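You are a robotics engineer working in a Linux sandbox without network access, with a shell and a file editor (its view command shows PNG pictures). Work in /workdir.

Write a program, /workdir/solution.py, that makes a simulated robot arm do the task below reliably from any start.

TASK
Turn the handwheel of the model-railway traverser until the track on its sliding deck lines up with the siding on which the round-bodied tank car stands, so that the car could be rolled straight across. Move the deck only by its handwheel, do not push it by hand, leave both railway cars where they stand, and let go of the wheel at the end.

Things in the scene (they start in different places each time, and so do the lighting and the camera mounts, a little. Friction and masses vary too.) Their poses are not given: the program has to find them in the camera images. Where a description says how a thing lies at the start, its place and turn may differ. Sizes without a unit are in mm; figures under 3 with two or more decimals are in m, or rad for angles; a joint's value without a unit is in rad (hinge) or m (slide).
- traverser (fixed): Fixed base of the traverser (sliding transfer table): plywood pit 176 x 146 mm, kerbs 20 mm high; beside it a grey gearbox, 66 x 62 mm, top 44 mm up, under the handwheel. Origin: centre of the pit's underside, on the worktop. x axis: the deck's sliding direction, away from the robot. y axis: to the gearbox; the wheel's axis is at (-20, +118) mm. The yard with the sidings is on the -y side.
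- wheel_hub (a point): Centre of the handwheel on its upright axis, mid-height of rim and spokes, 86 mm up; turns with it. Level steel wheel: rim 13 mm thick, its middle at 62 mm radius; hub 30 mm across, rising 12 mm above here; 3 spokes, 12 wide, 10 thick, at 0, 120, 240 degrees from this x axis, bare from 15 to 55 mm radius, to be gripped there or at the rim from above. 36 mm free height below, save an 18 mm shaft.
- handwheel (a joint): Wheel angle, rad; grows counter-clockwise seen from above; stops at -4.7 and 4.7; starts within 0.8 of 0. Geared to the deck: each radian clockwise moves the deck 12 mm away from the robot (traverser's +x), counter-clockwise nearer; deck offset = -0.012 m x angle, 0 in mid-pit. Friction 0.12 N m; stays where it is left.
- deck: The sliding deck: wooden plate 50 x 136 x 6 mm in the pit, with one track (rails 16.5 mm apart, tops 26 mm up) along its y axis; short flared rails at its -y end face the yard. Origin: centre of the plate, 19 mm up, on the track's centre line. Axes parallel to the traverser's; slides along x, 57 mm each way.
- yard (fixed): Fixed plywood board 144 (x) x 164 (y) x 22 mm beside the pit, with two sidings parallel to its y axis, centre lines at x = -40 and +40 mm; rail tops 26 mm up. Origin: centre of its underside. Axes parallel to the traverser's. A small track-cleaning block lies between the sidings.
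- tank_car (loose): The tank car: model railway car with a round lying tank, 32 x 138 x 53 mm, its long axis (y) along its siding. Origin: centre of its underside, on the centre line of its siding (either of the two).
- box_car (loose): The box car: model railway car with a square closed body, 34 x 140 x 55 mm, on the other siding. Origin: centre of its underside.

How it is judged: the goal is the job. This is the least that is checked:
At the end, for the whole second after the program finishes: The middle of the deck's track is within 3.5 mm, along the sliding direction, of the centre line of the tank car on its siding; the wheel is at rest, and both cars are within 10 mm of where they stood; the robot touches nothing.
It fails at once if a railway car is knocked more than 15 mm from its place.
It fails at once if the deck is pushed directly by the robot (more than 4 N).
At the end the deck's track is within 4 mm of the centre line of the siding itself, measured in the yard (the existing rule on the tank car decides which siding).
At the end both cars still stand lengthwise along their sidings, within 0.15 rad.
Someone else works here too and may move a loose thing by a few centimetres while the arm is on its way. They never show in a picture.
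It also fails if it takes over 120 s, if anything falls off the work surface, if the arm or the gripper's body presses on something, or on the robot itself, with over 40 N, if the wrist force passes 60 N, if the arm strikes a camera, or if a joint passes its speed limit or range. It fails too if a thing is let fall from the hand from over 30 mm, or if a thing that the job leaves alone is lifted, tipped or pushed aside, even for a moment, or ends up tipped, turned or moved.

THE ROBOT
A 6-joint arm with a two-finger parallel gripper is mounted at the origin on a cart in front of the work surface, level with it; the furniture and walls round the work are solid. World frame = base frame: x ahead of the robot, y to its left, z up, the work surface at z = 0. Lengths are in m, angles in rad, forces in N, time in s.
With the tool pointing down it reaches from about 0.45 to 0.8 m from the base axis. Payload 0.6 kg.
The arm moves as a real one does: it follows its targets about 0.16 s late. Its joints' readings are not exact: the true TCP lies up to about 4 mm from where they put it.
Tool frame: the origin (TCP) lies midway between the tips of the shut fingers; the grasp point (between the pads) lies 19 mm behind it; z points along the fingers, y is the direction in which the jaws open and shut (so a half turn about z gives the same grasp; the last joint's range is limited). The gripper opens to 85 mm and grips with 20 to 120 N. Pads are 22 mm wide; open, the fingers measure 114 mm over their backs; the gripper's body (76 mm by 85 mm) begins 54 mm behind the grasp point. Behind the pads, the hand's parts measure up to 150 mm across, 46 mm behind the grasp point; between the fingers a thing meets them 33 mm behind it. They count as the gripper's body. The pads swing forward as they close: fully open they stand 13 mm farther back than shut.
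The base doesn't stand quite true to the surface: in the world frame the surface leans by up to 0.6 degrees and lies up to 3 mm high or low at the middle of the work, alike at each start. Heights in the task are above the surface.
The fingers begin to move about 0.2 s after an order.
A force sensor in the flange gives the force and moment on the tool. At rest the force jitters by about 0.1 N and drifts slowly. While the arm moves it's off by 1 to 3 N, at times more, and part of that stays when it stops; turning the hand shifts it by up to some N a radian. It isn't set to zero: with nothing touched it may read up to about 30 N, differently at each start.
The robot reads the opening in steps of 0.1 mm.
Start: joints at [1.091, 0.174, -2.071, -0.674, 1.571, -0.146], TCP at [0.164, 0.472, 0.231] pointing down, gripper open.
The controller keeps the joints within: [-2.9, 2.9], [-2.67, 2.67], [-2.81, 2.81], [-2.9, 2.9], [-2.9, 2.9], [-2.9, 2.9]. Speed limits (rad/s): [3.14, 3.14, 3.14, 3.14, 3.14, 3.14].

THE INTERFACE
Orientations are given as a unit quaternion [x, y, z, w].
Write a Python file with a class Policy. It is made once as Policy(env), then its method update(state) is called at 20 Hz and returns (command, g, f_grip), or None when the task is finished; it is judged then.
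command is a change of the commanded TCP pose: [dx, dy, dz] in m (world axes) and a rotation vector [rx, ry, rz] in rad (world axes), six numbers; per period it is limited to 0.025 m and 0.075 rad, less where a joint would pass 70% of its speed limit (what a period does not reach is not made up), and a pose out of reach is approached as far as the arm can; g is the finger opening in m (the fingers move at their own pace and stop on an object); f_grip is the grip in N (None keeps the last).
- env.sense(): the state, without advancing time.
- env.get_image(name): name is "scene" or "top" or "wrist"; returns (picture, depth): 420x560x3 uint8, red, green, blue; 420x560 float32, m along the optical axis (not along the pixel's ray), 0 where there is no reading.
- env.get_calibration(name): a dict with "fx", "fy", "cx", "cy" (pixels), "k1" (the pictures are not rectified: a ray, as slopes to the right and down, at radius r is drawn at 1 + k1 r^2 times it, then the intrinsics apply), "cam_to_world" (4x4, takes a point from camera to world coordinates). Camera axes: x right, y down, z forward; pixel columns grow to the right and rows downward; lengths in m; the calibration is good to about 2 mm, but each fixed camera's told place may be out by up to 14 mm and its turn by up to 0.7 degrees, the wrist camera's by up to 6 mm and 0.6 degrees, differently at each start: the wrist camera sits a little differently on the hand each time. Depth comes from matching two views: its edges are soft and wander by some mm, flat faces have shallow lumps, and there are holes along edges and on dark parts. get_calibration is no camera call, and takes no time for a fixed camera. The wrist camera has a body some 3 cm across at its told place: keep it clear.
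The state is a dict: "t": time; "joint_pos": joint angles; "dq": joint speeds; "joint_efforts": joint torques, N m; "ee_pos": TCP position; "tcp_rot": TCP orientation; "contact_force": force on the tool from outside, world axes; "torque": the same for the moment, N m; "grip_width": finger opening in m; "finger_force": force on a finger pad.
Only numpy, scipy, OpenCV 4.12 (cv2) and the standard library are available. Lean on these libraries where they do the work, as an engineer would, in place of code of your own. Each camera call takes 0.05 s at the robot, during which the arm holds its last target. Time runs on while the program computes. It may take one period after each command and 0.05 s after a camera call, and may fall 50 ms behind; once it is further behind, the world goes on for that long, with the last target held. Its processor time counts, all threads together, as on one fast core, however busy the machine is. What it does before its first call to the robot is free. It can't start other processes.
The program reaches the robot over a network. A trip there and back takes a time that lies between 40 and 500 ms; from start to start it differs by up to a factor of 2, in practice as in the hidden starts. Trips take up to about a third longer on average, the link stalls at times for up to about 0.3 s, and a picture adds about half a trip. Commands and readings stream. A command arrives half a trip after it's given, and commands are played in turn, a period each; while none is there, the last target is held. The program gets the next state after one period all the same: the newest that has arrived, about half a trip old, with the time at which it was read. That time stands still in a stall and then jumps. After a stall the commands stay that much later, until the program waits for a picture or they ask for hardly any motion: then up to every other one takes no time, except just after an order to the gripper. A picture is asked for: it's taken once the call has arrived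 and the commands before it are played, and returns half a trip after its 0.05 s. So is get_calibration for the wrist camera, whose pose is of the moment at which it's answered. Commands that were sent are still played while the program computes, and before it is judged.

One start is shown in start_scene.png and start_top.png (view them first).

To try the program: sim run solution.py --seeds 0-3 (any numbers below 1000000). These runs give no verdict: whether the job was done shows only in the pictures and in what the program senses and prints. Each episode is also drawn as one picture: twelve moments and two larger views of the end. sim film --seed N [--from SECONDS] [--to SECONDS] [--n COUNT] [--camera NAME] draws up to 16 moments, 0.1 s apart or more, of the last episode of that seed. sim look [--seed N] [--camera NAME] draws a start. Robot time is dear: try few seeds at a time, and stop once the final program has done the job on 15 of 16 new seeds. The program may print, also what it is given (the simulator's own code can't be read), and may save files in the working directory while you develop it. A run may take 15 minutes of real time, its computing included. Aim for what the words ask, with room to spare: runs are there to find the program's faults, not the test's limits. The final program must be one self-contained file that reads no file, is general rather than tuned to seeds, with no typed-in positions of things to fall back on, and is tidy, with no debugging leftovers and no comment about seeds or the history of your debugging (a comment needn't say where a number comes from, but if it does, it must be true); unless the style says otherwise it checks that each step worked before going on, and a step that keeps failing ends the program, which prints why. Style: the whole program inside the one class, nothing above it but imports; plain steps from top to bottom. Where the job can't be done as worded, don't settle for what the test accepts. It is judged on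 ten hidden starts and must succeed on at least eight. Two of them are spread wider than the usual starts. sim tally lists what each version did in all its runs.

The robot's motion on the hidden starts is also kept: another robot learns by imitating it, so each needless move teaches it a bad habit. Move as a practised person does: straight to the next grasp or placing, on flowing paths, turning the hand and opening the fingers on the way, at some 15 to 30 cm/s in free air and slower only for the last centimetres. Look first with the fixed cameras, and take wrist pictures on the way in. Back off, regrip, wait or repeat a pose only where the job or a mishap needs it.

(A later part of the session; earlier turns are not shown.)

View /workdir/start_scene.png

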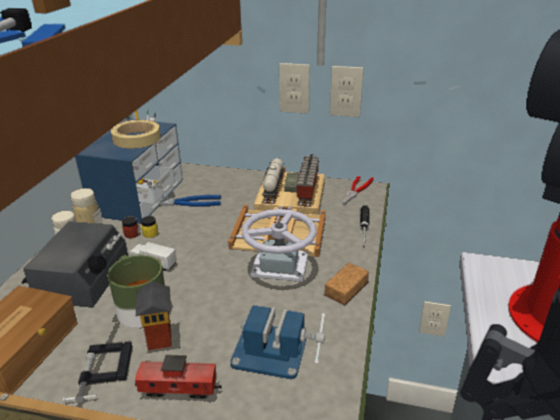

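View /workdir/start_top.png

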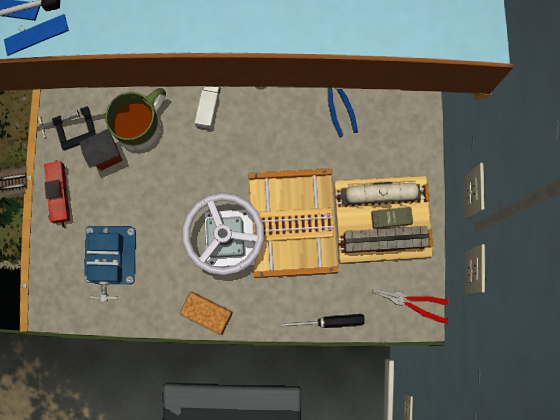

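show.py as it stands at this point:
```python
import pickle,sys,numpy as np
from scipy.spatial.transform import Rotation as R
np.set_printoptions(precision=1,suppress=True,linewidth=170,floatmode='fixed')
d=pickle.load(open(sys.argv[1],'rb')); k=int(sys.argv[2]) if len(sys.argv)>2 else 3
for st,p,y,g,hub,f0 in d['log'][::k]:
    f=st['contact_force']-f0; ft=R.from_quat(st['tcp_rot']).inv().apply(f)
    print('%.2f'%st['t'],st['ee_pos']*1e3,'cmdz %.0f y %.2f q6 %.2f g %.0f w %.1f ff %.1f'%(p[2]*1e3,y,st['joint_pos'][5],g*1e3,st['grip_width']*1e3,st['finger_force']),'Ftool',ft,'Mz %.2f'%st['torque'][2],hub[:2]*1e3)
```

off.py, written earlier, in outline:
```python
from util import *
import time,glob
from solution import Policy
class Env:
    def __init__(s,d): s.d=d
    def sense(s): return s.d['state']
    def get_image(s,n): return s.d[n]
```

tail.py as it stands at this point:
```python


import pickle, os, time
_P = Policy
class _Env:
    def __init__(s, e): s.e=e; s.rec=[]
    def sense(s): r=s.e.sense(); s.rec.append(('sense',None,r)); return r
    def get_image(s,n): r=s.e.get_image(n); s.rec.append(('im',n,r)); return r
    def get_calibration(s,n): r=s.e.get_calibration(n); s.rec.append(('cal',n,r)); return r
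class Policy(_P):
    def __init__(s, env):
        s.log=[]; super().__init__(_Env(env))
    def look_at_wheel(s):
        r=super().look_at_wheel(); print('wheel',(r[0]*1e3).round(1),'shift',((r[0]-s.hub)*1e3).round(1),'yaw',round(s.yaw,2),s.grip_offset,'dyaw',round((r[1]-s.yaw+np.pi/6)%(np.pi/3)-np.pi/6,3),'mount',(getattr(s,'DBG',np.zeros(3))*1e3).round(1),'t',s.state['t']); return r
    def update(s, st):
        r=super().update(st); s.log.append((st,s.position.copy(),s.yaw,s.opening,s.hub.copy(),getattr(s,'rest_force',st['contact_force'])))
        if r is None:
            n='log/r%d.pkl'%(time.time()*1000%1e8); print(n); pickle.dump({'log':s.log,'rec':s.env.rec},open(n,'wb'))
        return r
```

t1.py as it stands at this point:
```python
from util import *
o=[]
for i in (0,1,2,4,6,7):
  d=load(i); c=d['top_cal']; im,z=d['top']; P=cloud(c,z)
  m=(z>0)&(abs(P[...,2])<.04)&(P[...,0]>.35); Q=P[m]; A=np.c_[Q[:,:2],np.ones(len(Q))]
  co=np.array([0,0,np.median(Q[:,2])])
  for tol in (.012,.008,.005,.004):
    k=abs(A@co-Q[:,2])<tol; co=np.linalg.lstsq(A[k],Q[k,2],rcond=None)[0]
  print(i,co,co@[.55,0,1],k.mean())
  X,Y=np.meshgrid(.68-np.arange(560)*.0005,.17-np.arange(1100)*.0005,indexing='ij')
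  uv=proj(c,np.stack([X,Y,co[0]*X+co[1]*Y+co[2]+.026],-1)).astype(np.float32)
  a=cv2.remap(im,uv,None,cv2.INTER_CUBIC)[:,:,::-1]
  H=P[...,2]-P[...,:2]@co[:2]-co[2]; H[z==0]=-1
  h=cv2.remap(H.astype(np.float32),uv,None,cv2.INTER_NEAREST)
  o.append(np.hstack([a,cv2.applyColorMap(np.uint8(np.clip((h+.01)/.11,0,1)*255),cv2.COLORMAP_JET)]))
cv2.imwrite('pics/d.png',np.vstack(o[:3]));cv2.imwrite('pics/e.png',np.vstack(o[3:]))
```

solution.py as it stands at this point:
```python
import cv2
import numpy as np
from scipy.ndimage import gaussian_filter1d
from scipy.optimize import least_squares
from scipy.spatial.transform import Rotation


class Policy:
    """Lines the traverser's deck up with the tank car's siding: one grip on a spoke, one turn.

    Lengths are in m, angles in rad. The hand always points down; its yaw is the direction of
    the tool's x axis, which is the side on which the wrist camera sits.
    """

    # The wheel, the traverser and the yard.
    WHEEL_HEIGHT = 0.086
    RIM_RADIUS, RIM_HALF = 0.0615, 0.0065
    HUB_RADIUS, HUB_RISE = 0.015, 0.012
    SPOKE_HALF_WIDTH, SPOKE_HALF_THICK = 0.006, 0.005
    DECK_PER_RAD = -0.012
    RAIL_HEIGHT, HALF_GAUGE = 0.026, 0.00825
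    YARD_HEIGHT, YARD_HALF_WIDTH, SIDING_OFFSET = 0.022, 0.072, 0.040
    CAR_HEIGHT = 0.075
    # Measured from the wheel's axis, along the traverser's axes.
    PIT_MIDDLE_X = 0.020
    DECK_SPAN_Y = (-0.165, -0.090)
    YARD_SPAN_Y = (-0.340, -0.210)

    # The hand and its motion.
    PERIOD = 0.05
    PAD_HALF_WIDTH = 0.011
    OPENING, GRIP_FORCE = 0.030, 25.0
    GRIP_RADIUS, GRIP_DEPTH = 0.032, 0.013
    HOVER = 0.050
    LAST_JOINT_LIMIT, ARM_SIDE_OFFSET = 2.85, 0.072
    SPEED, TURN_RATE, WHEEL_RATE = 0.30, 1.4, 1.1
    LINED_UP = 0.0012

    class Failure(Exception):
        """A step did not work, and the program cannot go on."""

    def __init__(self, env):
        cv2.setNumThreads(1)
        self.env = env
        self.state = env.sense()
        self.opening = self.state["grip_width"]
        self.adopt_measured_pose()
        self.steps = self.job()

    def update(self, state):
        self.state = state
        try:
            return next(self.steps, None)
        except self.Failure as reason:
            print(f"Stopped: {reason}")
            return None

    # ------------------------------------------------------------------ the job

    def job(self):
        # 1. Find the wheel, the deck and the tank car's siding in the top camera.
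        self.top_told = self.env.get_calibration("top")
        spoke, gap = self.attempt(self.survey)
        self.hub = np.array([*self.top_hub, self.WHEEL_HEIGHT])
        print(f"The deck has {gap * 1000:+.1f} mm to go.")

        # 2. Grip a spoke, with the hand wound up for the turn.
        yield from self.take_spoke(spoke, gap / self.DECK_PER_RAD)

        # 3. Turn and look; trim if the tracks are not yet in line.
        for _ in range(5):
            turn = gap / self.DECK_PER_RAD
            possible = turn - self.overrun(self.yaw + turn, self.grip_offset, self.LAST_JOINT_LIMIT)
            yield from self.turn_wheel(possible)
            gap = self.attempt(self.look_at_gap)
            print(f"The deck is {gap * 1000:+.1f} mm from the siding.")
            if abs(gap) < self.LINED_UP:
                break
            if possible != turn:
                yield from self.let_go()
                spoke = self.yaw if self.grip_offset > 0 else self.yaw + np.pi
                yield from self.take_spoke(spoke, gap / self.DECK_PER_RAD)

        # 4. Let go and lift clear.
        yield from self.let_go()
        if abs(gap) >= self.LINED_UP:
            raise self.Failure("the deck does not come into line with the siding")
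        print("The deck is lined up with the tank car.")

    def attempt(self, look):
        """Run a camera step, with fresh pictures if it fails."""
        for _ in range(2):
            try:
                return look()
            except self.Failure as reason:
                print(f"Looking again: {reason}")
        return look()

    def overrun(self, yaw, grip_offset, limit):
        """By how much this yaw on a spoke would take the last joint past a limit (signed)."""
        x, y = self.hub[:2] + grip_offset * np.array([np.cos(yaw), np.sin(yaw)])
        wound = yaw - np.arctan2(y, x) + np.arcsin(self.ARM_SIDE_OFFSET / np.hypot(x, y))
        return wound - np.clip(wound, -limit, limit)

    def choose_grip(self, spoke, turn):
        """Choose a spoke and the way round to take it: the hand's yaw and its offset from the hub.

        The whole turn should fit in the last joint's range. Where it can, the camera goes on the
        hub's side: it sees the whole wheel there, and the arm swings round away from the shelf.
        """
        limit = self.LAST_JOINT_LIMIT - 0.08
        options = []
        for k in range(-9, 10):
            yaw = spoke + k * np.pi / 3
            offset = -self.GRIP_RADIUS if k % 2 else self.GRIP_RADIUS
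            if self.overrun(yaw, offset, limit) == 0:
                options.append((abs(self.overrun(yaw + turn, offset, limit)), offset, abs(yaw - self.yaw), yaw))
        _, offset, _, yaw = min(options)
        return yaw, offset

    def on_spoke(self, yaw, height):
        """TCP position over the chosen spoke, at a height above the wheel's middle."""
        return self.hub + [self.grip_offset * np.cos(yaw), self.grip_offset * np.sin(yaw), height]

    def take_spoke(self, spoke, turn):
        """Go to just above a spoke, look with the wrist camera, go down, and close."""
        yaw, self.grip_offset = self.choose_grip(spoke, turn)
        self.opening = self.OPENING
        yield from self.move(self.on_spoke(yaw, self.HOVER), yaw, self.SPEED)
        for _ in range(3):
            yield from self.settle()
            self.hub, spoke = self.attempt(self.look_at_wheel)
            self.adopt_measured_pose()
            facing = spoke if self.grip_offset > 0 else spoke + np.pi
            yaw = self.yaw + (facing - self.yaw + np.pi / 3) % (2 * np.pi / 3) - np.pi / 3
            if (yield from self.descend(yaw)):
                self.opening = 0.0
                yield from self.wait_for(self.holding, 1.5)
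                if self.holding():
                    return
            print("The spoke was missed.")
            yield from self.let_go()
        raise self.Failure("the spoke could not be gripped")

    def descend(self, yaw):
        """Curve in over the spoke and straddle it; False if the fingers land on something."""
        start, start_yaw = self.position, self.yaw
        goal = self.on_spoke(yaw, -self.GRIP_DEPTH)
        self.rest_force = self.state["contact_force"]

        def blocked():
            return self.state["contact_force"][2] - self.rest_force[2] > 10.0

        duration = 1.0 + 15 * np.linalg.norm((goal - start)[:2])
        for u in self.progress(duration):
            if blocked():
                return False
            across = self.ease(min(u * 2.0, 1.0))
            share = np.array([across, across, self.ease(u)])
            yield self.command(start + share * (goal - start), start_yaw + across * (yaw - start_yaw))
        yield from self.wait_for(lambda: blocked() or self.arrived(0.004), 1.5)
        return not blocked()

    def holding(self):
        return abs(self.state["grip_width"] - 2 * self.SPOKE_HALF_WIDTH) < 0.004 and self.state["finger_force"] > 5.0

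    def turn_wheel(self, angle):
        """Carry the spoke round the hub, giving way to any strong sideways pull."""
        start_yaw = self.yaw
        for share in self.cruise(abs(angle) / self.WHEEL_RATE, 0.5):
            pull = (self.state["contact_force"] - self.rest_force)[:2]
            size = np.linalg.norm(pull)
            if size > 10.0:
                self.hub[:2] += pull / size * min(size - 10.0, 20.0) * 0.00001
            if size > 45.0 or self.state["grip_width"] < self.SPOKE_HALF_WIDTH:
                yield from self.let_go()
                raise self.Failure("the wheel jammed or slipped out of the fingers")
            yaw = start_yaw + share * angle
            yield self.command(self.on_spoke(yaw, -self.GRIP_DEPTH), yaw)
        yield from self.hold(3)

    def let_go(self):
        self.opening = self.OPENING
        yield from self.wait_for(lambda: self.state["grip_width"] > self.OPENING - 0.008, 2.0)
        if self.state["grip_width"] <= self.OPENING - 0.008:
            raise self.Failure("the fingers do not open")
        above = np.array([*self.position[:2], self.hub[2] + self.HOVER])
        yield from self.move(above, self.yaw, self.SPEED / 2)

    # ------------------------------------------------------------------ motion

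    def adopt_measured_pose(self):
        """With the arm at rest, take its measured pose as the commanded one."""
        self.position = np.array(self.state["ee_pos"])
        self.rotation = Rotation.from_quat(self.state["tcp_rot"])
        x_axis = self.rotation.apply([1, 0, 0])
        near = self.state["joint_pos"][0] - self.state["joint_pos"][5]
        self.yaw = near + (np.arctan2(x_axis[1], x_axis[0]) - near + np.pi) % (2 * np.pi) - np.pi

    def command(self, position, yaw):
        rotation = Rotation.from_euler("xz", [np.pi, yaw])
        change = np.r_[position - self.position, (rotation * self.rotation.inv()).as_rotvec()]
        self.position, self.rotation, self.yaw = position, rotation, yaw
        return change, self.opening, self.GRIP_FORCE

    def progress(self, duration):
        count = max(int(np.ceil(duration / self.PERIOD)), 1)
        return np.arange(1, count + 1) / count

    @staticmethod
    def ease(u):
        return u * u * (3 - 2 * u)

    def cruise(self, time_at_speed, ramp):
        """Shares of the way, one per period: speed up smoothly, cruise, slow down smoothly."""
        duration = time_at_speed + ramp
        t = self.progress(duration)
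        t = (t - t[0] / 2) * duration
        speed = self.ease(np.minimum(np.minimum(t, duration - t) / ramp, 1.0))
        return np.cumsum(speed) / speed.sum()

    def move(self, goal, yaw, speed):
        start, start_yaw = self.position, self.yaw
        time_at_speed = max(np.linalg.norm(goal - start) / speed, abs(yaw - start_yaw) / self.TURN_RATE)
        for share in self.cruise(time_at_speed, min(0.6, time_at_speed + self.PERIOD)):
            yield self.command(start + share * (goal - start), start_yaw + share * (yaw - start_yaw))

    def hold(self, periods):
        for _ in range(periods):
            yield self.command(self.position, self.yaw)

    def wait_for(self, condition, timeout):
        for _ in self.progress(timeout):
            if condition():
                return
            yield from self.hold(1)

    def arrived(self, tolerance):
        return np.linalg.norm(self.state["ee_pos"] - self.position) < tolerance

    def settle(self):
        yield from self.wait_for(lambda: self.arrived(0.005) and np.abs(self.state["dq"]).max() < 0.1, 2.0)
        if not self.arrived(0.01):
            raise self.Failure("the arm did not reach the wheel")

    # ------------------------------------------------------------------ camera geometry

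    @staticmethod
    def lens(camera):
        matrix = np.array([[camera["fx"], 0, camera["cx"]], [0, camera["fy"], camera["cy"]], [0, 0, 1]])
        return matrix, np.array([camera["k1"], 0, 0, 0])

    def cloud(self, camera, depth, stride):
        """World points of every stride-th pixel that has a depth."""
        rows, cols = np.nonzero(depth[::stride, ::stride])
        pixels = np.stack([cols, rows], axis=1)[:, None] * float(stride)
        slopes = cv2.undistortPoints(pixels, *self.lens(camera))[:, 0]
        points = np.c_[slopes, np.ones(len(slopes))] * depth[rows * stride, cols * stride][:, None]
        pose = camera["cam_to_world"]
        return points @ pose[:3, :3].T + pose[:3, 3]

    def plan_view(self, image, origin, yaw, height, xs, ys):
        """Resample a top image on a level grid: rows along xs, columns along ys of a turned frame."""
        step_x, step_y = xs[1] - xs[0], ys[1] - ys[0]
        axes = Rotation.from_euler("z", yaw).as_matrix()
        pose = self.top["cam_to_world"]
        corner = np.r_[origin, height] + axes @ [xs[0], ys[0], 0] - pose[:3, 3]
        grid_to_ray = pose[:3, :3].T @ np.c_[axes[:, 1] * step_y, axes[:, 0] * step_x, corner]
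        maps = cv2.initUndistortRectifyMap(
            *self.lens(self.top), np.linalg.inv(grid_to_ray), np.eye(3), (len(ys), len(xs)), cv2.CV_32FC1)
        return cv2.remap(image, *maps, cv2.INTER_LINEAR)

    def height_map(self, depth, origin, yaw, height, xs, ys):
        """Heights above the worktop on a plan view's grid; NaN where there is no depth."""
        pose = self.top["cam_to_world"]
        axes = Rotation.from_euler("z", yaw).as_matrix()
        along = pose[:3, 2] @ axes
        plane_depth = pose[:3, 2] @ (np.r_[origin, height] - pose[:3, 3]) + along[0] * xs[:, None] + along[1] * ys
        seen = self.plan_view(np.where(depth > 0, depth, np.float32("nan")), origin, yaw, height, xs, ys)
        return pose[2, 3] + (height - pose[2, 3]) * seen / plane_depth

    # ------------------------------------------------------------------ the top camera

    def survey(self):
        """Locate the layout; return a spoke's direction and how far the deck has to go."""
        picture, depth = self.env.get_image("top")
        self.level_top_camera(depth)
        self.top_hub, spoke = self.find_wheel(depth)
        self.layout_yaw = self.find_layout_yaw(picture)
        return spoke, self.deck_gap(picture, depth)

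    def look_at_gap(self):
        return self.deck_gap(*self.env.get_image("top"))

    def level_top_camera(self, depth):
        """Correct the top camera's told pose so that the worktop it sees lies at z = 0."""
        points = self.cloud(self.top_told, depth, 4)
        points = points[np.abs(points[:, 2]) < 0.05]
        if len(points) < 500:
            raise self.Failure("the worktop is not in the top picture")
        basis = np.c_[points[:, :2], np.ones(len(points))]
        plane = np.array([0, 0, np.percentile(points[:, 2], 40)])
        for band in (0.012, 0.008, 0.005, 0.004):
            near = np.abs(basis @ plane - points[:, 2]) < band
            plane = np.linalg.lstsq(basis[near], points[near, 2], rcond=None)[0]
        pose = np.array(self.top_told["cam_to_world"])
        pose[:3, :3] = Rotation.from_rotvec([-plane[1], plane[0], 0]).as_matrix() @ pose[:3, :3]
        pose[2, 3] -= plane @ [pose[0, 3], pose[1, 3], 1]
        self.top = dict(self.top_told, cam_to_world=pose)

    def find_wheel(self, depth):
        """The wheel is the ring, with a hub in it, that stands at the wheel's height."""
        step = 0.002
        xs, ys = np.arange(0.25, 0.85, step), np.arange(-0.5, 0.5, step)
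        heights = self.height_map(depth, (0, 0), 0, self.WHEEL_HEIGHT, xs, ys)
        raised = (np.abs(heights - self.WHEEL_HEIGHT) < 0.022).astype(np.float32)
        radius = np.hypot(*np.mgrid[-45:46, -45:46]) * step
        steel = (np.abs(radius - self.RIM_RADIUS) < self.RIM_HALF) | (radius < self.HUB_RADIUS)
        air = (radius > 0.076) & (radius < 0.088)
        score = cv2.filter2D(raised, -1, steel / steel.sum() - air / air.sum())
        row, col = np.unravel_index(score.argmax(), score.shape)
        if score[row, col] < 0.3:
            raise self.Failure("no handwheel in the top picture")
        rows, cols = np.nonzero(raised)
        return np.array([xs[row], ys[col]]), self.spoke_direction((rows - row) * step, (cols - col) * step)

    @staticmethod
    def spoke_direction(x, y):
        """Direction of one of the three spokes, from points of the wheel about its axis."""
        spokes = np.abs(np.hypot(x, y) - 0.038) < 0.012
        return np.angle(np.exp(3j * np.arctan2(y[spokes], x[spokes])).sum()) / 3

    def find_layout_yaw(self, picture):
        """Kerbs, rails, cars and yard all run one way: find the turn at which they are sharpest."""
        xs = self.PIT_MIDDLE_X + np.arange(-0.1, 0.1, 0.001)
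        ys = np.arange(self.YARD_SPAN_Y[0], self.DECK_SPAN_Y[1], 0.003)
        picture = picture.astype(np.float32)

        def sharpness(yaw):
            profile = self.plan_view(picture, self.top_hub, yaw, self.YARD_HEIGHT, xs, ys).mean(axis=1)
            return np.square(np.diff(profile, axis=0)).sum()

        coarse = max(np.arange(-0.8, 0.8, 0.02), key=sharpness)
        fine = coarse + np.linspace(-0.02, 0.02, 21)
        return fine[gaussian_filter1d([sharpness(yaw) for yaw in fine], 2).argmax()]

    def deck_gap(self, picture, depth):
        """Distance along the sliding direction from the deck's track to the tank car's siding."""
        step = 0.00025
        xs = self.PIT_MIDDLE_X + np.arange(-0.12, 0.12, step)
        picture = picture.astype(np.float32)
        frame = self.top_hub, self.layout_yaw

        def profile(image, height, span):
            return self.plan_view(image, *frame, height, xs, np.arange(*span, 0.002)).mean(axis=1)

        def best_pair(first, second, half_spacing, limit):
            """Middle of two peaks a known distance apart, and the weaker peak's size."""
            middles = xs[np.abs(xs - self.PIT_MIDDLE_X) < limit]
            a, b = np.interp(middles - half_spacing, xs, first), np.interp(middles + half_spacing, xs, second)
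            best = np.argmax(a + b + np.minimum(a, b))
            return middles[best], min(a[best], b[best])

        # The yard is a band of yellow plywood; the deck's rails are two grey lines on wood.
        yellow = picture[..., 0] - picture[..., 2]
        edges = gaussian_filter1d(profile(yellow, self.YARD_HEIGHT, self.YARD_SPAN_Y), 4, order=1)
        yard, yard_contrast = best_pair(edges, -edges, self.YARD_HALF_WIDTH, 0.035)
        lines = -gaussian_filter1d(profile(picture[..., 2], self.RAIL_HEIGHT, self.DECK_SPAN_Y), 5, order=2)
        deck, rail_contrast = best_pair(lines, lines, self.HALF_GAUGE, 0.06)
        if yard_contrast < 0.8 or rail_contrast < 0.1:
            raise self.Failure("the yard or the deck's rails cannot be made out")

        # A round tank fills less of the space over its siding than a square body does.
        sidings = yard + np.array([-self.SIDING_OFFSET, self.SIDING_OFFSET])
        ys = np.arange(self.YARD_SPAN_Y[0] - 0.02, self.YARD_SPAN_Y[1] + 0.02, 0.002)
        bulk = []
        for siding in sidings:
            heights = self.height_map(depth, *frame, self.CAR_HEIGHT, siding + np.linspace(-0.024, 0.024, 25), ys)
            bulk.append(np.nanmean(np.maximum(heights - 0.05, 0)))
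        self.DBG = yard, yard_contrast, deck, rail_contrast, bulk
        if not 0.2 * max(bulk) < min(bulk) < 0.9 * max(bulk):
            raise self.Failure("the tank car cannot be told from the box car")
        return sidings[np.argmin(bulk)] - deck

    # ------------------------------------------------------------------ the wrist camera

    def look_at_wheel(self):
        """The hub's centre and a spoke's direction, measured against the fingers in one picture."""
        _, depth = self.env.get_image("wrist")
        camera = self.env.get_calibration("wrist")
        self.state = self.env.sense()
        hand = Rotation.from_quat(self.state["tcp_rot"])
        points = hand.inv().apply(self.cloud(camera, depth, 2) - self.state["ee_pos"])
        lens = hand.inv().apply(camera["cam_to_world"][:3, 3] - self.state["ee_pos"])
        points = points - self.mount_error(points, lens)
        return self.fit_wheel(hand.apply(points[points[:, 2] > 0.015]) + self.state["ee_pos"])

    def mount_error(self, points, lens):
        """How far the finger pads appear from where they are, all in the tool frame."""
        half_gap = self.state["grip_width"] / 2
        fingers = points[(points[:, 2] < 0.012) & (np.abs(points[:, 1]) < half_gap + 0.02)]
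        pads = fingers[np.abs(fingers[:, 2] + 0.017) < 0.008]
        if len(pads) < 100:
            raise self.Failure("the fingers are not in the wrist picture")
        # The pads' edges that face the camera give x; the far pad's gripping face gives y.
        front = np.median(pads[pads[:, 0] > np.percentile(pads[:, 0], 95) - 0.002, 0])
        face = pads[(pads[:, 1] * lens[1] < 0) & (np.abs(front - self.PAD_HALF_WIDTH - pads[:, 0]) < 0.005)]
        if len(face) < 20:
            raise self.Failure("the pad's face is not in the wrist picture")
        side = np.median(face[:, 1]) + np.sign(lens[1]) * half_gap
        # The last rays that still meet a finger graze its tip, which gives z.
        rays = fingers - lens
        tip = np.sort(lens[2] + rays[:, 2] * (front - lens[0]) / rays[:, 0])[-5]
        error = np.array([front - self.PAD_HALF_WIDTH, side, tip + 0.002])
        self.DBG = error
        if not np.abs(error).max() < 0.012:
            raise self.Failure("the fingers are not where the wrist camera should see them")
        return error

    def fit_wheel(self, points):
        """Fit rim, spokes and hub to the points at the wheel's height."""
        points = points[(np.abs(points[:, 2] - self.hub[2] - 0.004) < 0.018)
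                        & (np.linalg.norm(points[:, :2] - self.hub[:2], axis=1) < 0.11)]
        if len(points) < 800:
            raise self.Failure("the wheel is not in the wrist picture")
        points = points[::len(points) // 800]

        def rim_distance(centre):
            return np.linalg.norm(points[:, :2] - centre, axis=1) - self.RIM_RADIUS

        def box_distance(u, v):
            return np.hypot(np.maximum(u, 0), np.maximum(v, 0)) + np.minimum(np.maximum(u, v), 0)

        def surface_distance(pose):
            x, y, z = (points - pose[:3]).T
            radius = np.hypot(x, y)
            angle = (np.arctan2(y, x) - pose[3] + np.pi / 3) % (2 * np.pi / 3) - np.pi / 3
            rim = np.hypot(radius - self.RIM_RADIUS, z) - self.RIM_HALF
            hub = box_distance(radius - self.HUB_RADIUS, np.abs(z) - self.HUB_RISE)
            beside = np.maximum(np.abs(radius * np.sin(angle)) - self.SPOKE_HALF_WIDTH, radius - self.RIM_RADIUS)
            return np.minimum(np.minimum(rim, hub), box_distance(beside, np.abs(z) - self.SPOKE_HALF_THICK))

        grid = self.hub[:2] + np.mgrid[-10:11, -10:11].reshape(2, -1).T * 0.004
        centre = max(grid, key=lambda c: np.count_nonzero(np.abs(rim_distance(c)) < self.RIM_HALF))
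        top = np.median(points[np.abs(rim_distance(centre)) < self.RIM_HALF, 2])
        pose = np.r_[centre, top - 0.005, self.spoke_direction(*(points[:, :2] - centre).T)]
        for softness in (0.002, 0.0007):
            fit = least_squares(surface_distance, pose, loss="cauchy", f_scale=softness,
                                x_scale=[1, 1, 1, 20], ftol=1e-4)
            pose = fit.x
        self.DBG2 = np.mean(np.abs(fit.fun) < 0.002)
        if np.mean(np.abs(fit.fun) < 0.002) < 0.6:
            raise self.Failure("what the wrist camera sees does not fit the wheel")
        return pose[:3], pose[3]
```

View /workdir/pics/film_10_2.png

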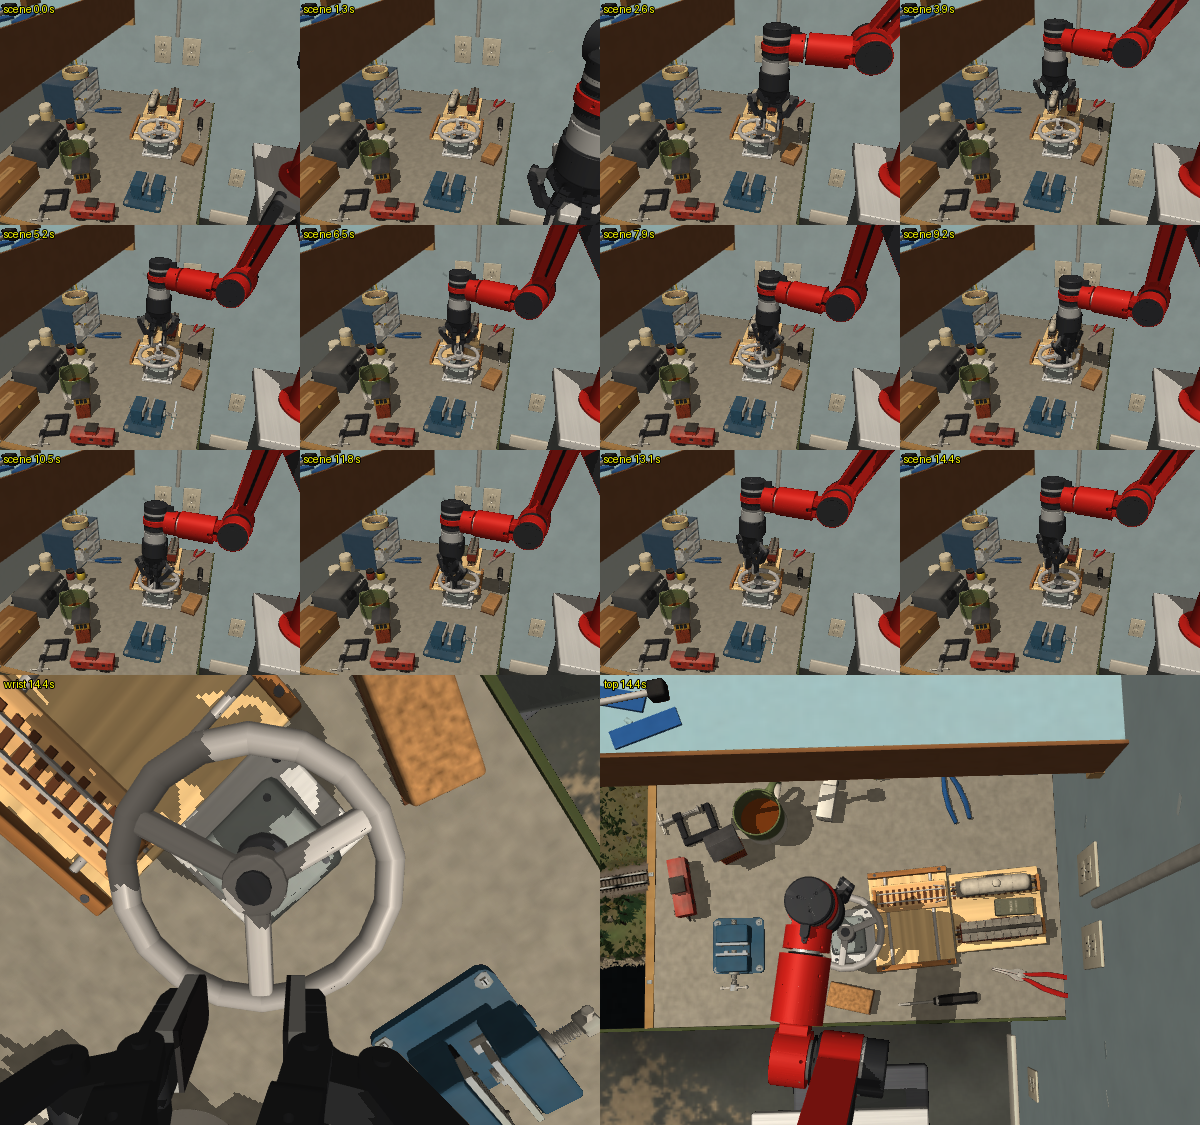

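```bash
cd /workdir; python3 - <<'E'
s=open('solution.py').read()
def rep(a,b):
    global s
    assert s.count(a)==1,a
    s=s.replace(a,b)
rep('''        self.top_told = self.env.get_calibration("top")
''','''        self.read_calibrations()
''')
rep('''            yield from self.settle()
            self.hub, spoke''','''            yield from self.hold(self.SETTLE_PERIODS)
            self.hub, spoke''')
a=s.index("    def arrived("); b=s.index("    # ------------------------------------------------------------------ camera geometry")
s=s[:a]+s[b:]
rep('''    @staticmethod
    def lens(''','''    def read_calibrations(self):
        """With the arm at rest: the top camera in the world, the wrist camera in the tool frame."""
        self.top_told = self.env.get_calibration("top")
        wrist = self.env.get_calibration("wrist")
        state = self.env.sense()
        tool = np.eye(4)
        tool[:3, :3], tool[:3, 3] = Rotation.from_quat(state["tcp_rot"]).as_matrix(), state["ee_pos"]
        self.wrist, self.wrist_mount = wrist, np.linalg.solve(tool, wrist["cam_to_world"])

    @staticmethod
    def lens(''')
rep('''    def cloud(self, camera, depth, stride):
        """World points of every stride-th pixel that has a depth."""''','''    def cloud(self, camera, pose, depth, stride):
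        """Points of every stride-th pixel that has a depth, for a camera at this pose."""''')
rep('''        pose = camera["cam_to_world"]
        return points @''','''        return points @''')
rep('''self.cloud(self.top_told, depth, 4)''','''self.cloud(self.top_told, self.top_told["cam_to_world"], depth, 4)''')
a=s.index('        camera = self.env.get_calibration("wrist")'); b=s.index("        return self.fit_wheel(")
s=s[:a]+'''        self.state = self.env.sense()
        if np.linalg.norm(self.state["ee_pos"] - self.position) > 0.008 or np.abs(self.state["dq"]).max() > 0.03:
            raise self.Failure("the hand is not at rest above the wheel")
        points = self.cloud(self.wrist, self.wrist_mount, depth, 2)
        points -= self.mount_error(points, self.wrist_mount[:3, 3])
        hand = Rotation.from_quat(self.state["tcp_rot"])
'''+s[b:]
a=s.index("            if (yield from self.descend(yaw)):"); b=s.index('            print("The spoke was missed.")')
s=s[:a]+'''            self.rest_force = self.state["contact_force"]
            yield from self.descend(yaw)
            if not self.blocked():
                self.opening = 0.0
                yield from self.wait_for(self.holding, 2.0)
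                if self.holding():
                    return
'''+s[b:]
a=s.index("    def descend("); b=s.index("    def let_go(")
s=s[:a]+'''    def descend(self, yaw):
        """Curve in over the spoke and straddle it; stop if the fingers land on something."""
        start, start_yaw = self.position, self.yaw
        goal = self.on_spoke(yaw, -self.GRIP_DEPTH)
        for u in self.progress(0.8 + 15 * np.linalg.norm((goal - start)[:2])):
            if self.blocked():
                return
            across = self.ease(min(2 * u, 1.0))
            share = np.array([across, across, self.ease(u)])
            yield self.command(start + share * (goal - start), start_yaw + across * (yaw - start_yaw))

    def blocked(self):
        return self.state["contact_force"][2] - self.rest_force[2] > 10.0

    def holding(self):
        return abs(self.state["grip_width"] - 2 * self.SPOKE_HALF_WIDTH) < 0.004 and self.state["finger_force"] > 5.0

    def turn_wheel(self, angle):
        """Carry the spoke round the hub, letting the circle's centre give way to the wheel's pull."""
        start_yaw = self.yaw
        for share in self.cruise(abs(angle) / self.WHEEL_RATE, 0.5):
            pull = self.state["contact_force"] - self.rest_force
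            if np.linalg.norm(pull) > 50.0 or self.state["grip_width"] < self.SPOKE_HALF_WIDTH:
                yield from self.let_go()
                raise self.Failure("the wheel jammed or slipped out of the fingers")
            self.hub = self.hub + self.GIVE * pull * self.PERIOD
            yaw = start_yaw + share * angle
            yield self.command(self.on_spoke(yaw, -self.GRIP_DEPTH), yaw)
        yield from self.hold(self.SETTLE_PERIODS)

'''+s[b:]
rep("    PERIOD = 0.05\n","    PERIOD, SETTLE_PERIODS = 0.05, 4\n")
rep("0.030, 25.0","0.030, 20.0")
rep("    LINED_UP =","    GIVE = np.array([1e-4, 1e-4, 4e-5])  # m/s per N\n    LINED_UP =")
open('solution.py','w').write(s)
t=open('tail.py').read()
t=t.replace("r=super().look_at_wheel();","r=super().look_at_wheel(); s.views=getattr(s,'views',[])+[(r[0].copy(),s.yaw)];")
t=t.replace("    def update(s, st):","""    def job(s):
        yield from super().job()
        print('t',s.state['t'],'q6 max',max(abs(l[0]['joint_pos'][5]) for l in s.log))
        yield from s.hold(8)
        s.look_at_wheel(); (h0,y0),(h1,y1)=s.views[0],s.views[-1]
        M=lambda y:np.array([[np.cos(y),np.sin(y)],[np.sin(y),-np.cos(y)]])
        print('residual tool xy',(np.linalg.solve(M(y0)-M(y1),(h1-h0)[:2])*1e3).round(2),'dz',round((h1-h0)[2]*1e3,1))
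        print('gap after',round(s.look_at_gap()*1e3,2),s.DBG)
    def update(s, st):""")
open('tail.py','w').write(t)
E
cat solution.py tail.py > dbg.py; sim run dbg.py --seeds 2-5
```

```text
seed 2: ran (14.98 s)
  peaks (forces smoothed over 0.04 s; joint_speed as a share of its limit): {'wrist_N': 23.34, 'joint_speed': 0.37}
  printed:
    The deck has +50.0 mm to go.
    wheel [465.9 -25.2  79.7] shift [-18.1  -1.2  -6.3] yaw 1.9 -0.032 dyaw -0.001 mount [-6.1  0.2 -1.4] t 4.0
    The deck is +0.7 mm from the siding.
    The deck is lined up with the tank car.
    t 12.275 q6 max 2.170203124365112
    wheel [465.4 -24.3  78.6] shift [ 2.   0.7 -1.8] yaw -2.27 -0.032 dyaw 0.037 mount [-6.   0.3 -3.1] t 13.1417
    residual tool xy [ 0.45 -0.33] dz -1.1
    gap after 0.75 (np.float64(0.02025000000000011), np.float64(5.440273284912103), np.float64(0.05950000000000015), np.float64(0.9536288380622857), [np.float64(0.012554660489554496), np.float64(0.004592533585183772)])
    log/r17467436.pkl
seed 3: ran (16.02 s)
  peaks (forces smoothed over 0.04 s; joint_speed as a share of its limit): {'wrist_N': 26.81, 'joint_speed': 0.37}
  printed:
    The deck has -35.8 mm to go.
    wheel [512.3  25.5  78.9] shift [-9.7 -4.5 -7.1] yaw -2.31 -0.032 dyaw -0.041 mount [-1.5  0.2 -4.6] t 4.925
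    The deck is -0.5 mm from the siding.
    The deck is lined up with the tank car.
    t 12.4917 q6 max 2.3053117279261817
    wheel [510.9  26.3  79.4] shift [ 1.1  0.2 -0.9] yaw 0.63 -0.032 dyaw -0.01 mount [-1.4  0.1 -4.5] t 13.775
    residual tool xy [0.26 0.75] dz 0.5
    gap after -0.5 (np.float64(0.015250000000000107), np.float64(5.486275196075518), np.float64(-0.024249999999999928), np.float64(1.5519132614135742), [np.float64(0.005013925611550206), np.float64(0.01387369397914178)])
    log/r17466165.pkl
seed 4: ran (14.12 s)
  peaks (forces smoothed over 0.04 s; joint_speed as a share of its limit): {'wrist_N': 12.82, 'joint_speed': 0.37}
  printed:
    The deck has -31.0 mm to go.
    wheel [529.3  37.8  77.2] shift [-6.7 -4.2 -8.8] yaw -0.41 -0.032 dyaw -0.057 mount [-1.3  0.1  1.4] t 3.9667
    The deck is +0.0 mm from the siding.
    The deck is lined up with the tank car.
    t 11.0417 q6 max 2.2324715997216455
    wheel [528.6  36.8  77.7] shift [ 0.1 -0.3 -0.1] yaw 2.12 -0.032 dyaw 0.009 mount [-1.4  0.   1.3] t 12.025
    residual tool xy [0.06 0.63] dz 0.5
    gap after 0.0 (np.float64(0.021500000000000113), np.float64(2.9603533744811097), np.float64(-0.018499999999999923), np.float64(1.8548104763030988), [np.float64(0.005521736062394512), np.float64(0.01344179757742417)])
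    log/r17464230.pkl
seed 5: ran (14.97 s)
  peaks (forces smoothed over 0.04 s; joint_speed as a share of its limit): {'wrist_N': 12.91, 'joint_speed': 0.37}
  printed:
    The deck has +31.0 mm to go.
    wheel [515.3  18.3  77.4] shift [-8.7 -1.7 -8.6] yaw 0.64 -0.032 dyaw -0.027 mount [ 2.3  1.3 -1.5] t 4.475
    The deck is +0.2 mm from the siding.
    The deck is lined up with the tank car.
    t 11.6667 q6 max 1.9224631104861156
    wheel [515.2  19.1  77.7] shift [ 0.1  0.8 -0.1] yaw -1.97 -0.032 dyaw -0.001 mount [ 2.4  1.3 -1.7] t 12.8167
    residual tool xy [ 0.3  -0.29] dz 0.3
    gap after -0.0 (np.float64(0.016000000000000108), np.float64(4.020323753357002), np.float64(0.05600000000000015), np.float64(1.5347313880920412), [np.float64(0.0119627842448331), np.float64(0.00486551957925824)])
    log/r17465328.pkl
seed 2 drawn, picture: /workdir/pics/film_14_2.png
seed 3 drawn, picture: /workdir/pics/film_14_3.png
seed 4 drawn, picture: /workdir/pics/film_14_4.png
seed 5 drawn, picture: /workdir/pics/film_14_5.png
4 run
```

```bash
cd /workdir; python3 show.py log/r17466165.pkl 3 | sed -n '22,90p'; python3 - <<'E'
from off import *
o=[]
for f in sorted(glob.glob('log/r1746*')):
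    r=pickle.load(open(f,'rb'))['rec']; tops=[x[2] for x in r if x[:2]==('im','top')]; cal=[x[2] for x in r if x[:2]==('cal','top')][0]
    p=Policy(Env({'state':r[0][2],'top':tops[0]})); p.top_told=cal; p.survey()
    xs=.02+np.arange(-.1,.1,.0004); ys=np.arange(-.38,-.08,.0004)
    o.append(p.plan_view(tops[-1][0],p.top_hub,p.layout_yaw,.026,xs,ys)[:,:,::-1].copy())
cv2.imwrite('pics/d.png',np.vstack([np.hstack(o[:2]),np.hstack(o[2:])]))
E
```

View /workdir/pics/d.png

```text
4.02 [482.9 122.7 153.2] cmdz 136 y -2.31 q6 1.84 g 30 w 30.0 ff 0.0 Ftool [0.0 0.0 0.0] Mz 0.04 [522.0  30.0]
4.16 [503.7  99.8 148.1] cmdz 136 y -2.31 q6 1.98 g 30 w 30.0 ff 0.0 Ftool [0.0 0.0 0.0] Mz 0.04 [522.0  30.0]
5.03 [544.1  54.9 137.2] cmdz 133 y -2.32 q6 2.28 g 30 w 30.0 ff 0.0 Ftool [ 0.2 -0.2 -0.1] Mz 0.02 [512.3  25.5]
5.16 [544.1  54.9 137.2] cmdz 122 y -2.33 q6 2.28 g 30 w 30.0 ff 0.0 Ftool [ 0.4 -0.3 -0.1] Mz 0.03 [512.3  25.5]
5.29 [544.1  54.8 137.1] cmdz 107 y -2.35 q6 2.28 g 30 w 30.0 ff 0.0 Ftool [ 0.1 -0.1 -0.0] Mz 0.03 [512.3  25.5]
5.43 [544.2  54.9 137.1] cmdz 91 y -2.35 q6 2.28 g 30 w 30.0 ff 0.0 Ftool [ 0.0 -0.0 -0.3] Mz 0.03 [512.3  25.5]
5.62 [542.4  53.2 132.7] cmdz 77 y -2.35 q6 2.28 g 30 w 30.0 ff 0.0 Ftool [ 0.2 -1.0 -0.2] Mz 0.03 [512.3  25.5]
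5.78 [540.0  51.2 125.2] cmdz 68 y -2.35 q6 2.29 g 30 w 30.0 ff 0.0 Ftool [-0.2 -1.7 -0.9] Mz 0.03 [512.3  25.5]
5.92 [536.7  49.0 112.7] cmdz 66 y -2.35 q6 2.30 g 0 w 30.0 ff 0.0 Ftool [ 0.4  0.7 -0.4] Mz 0.02 [512.3  25.5]
6.05 [535.5  48.2 100.1] cmdz 66 y -2.35 q6 2.30 g 0 w 30.0 ff 0.0 Ftool [ 0.8 -0.6 -1.1] Mz 0.03 [512.3  25.5]
6.21 [535.1  47.9  84.2] cmdz 66 y -2.35 q6 2.30 g 0 w 30.0 ff 0.0 Ftool [ 1.1 -1.0 -0.8] Mz 0.02 [512.3  25.5]
6.38 [534.8  47.9  71.4] cmdz 66 y -2.35 q6 2.30 g 0 w 30.0 ff 0.0 Ftool [ 0.0 -0.2  0.6] Mz 0.03 [512.3  25.5]
6.52 [534.9  47.9  66.8] cmdz 66 y -2.35 q6 2.30 g 0 w 30.0 ff 0.0 Ftool [ 0.7 -0.4 -0.3] Mz 0.03 [512.3  25.5]
6.67 [535.3  47.9  66.4] cmdz 66 y -2.35 q6 2.30 g 0 w 20.4 ff 0.0 Ftool [-0.1 -0.7 -1.0] Mz 0.03 [512.3  25.5]
6.83 [534.8  48.8  66.2] cmdz 66 y -2.35 q6 2.31 g 0 w 11.5 ff 19.8 Ftool [ 2.1  5.0 -5.4] Mz -0.18 [512.3  25.6]
6.97 [534.8  48.9  66.2] cmdz 66 y -2.30 q6 2.31 g 0 w 11.5 ff 19.9 Ftool [ 2.0  4.9 -5.4] Mz -0.19 [512.2  25.6]
7.10 [534.8  48.8  66.2] cmdz 66 y -2.19 q6 2.31 g 0 w 11.5 ff 19.9 Ftool [ 2.1  5.0 -5.7] Mz -0.18 [512.1  25.6]
7.28 [534.7  48.9  66.2] cmdz 66 y -2.03 q6 2.31 g 0 w 11.5 ff 19.9 Ftool [ 2.2  4.9 -5.5] Mz -0.18 [512.1  25.6]
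7.38 [534.8  48.9  66.2] cmdz 66 y -1.86 q6 2.30 g 0 w 11.5 ff 20.2 Ftool [ 1.9  4.5 -5.2] Mz -0.21 [512.0  25.7]
7.54 [534.3  49.4  66.2] cmdz 66 y -1.70 q6 2.28 g 0 w 11.5 ff 22.2 Ftool [ 1.9  4.8 -7.4] Mz -0.29 [511.9  25.7]
7.70 [532.7  50.9  66.2] cmdz 66 y -1.54 q6 2.21 g 0 w 11.5 ff 23.5 Ftool [ 2.5  5.7 -9.3] Mz -0.33 [511.8  25.7]
7.85 [529.6  53.2  66.2] cmdz 66 y -1.38 q6 2.10 g 0 w 11.5 ff 23.7 Ftool [ 2.1  5.5 -9.2] Mz -0.33 [511.7  25.7]
7.98 [525.8  55.5  66.3] cmdz 66 y -1.21 q6 1.97 g 0 w 11.5 ff 23.6 Ftool [ 0.0  6.4 -8.9] Mz -0.33 [511.7  25.8]
8.15 [520.3  57.7  66.3] cmdz 66 y -1.05 q6 1.79 g 0 w 11.5 ff 23.9 Ftool [-1.7  5.7 -9.1] Mz -0.33 [511.6  25.8]
8.22 [517.7  58.3  66.4] cmdz 66 y -0.89 q6 1.71 g 0 w 11.5 ff 24.1 Ftool [-2.5  6.4 -9.2] Mz -0.34 [511.5  25.9]
8.43 [510.3  59.0  66.5] cmdz 66 y -0.72 q6 1.48 g 0 w 11.5 ff 24.4 Ftool [ -3.2   5.9 -11.0] Mz -0.35 [511.4  25.9]
8.62 [503.7  58.2  66.5] cmdz 67 y -0.56 q6 1.28 g 0 w 11.5 ff 24.7 Ftool [ -4.2   6.8 -11.4] Mz -0.36 [511.3  25.9]
8.78 [498.3  56.5  66.6] cmdz 67 y -0.40 q6 1.11 g 0 w 11.5 ff 25.1 Ftool [ -6.5   6.9 -12.6] Mz -0.37 [511.2  26.0]
8.92 [493.8  54.2  66.6] cmdz 67 y -0.24 q6 0.95 g 0 w 11.5 ff 25.3 Ftool [ -7.1   7.1 -14.1] Mz -0.38 [511.0  26.0]
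8.98 [491.8  52.9  66.7] cmdz 67 y -0.07 q6 0.87 g 0 w 11.5 ff 25.3 Ftool [ -6.7   6.1 -14.9] Mz -0.38 [510.9  26.0]
9.23 [485.3  46.9  66.7] cmdz 67 y 0.09 q6 0.60 g 0 w 11.5 ff 24.7 Ftool [-12.1   5.9 -17.5] Mz -0.36 [510.7  26.1]
9.34 [483.0  43.7  66.7] cmdz 67 y 0.25 q6 0.47 g 0 w 11.5 ff 23.9 Ftool [-14.0   6.2 -19.2] Mz -0.33 [510.5  26.1]
9.51 [480.3  38.0  66.7] cmdz 67 y 0.42 q6 0.28 g 0 w 11.5 ff 21.4 Ftool [ -9.2   2.9 -14.8] Mz -0.25 [510.3  26.1]
9.65 [478.9  32.9  66.6] cmdz 67 y 0.55 q6 0.12 g 0 w 11.5 ff 19.7 Ftool [-11.2   1.8 -14.0] Mz -0.19 [510.1  26.2]
9.82 [478.1  26.6  66.6] cmdz 67 y 0.62 q6 -0.09 g 0 w 11.5 ff 19.4 Ftool [-10.4  -0.1 -14.2] Mz -0.12 [509.9  26.2]
9.97 [478.4  21.2  66.7] cmdz 67 y 0.63 q6 -0.26 g 0 w 11.5 ff 19.4 Ftool [-7.1 -1.0 -9.8] Mz -0.09 [509.8  26.2]
10.12 [479.5  16.3  66.7] cmdz 67 y 0.63 q6 -0.42 g 0 w 11.5 ff 19.4 Ftool [-1.1 -0.9 -2.5] Mz -0.11 [509.8  26.2]
11.00 [483.9   7.0  66.8] cmdz 67 y 0.63 q6 -0.76 g 30 w 11.5 ff 19.8 Ftool [7.0 4.8 8.8] Mz -0.25 [509.8  26.2]
11.14 [483.9   7.0  66.8] cmdz 67 y 0.63 q6 -0.76 g 30 w 11.5 ff 19.8 Ftool [7.0 4.9 9.1] Mz -0.25 [509.8  26.2]
11.32 [483.9   7.0  66.8] cmdz 67 y 0.63 q6 -0.76 g 30 w 11.5 ff 19.8 Ftool [6.4 4.6 9.0] Mz -0.25 [509.8  26.2]
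11.44 [483.9   7.0  66.8] cmdz 67 y 0.63 q6 -0.76 g 30 w 11.5 ff 19.8 Ftool [6.8 4.7 9.1] Mz -0.25 [509.8  26.2]
11.62 [484.0   6.9  67.2] cmdz 67 y 0.63 q6 -0.77 g 30 w 15.1 ff 0.0 Ftool [ 2.6  1.4 -0.1] Mz -0.03 [509.8  26.2]
11.75 [484.3   6.9  67.4] cmdz 69 y 0.63 q6 -0.77 g 30 w 29.8 ff 0.0 Ftool [2.4 1.5 0.8] Mz -0.02 [509.8  26.2]
11.91 [484.4   7.0  67.5] cmdz 79 y 0.63 q6 -0.77 g 30 w 30.0 ff 0.0 Ftool [2.9 1.6 0.5] Mz -0.03 [509.8  26.2]
12.03 [484.4   7.0  67.5] cmdz 99 y 0.63 q6 -0.77 g 30 w 30.0 ff 0.0 Ftool [2.9 1.6 0.3] Mz -0.02 [509.8  26.2]
12.13 [484.7   7.0  67.7] cmdz 118 y 0.63 q6 -0.77 g 30 w 30.0 ff 0.0 Ftool [ 3.2  1.8 -0.2] Mz -0.03 [509.8  26.2]
12.36 [484.4   7.1  68.2] cmdz 129 y 0.63 q6 -0.77 g 30 w 30.0 ff 0.0 Ftool [3.3 2.0 0.2] Mz -0.03 [509.8  26.2]
12.49 [483.6   7.1  72.4] cmdz 130 y 0.63 q6 -0.77 g 30 w 30.0 ff 0.0 Ftool [3.3 1.9 0.8] Mz -0.03 [509.8  26.2]
12.59 [483.6   7.2  80.7] cmdz 130 y 0.63 q6 -0.77 g 30 w 30.0 ff 0.0 Ftool [3.0 1.2 1.4] Mz -0.03 [509.8  26.2]
12.83 [484.4   7.1 111.3] cmdz 130 y 0.63 q6 -0.77 g 30 w 30.0 ff 0.0 Ftool [ 2.4  2.0 -0.0] Mz -0.03 [509.8  26.2]
12.98 [484.5   7.1 125.1] cmdz 130 y 0.63 q6 -0.77 g 30 w 30.0 ff 0.0 Ftool [ 3.5  1.9 -0.2] Mz -0.03 [509.8  26.2]
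```

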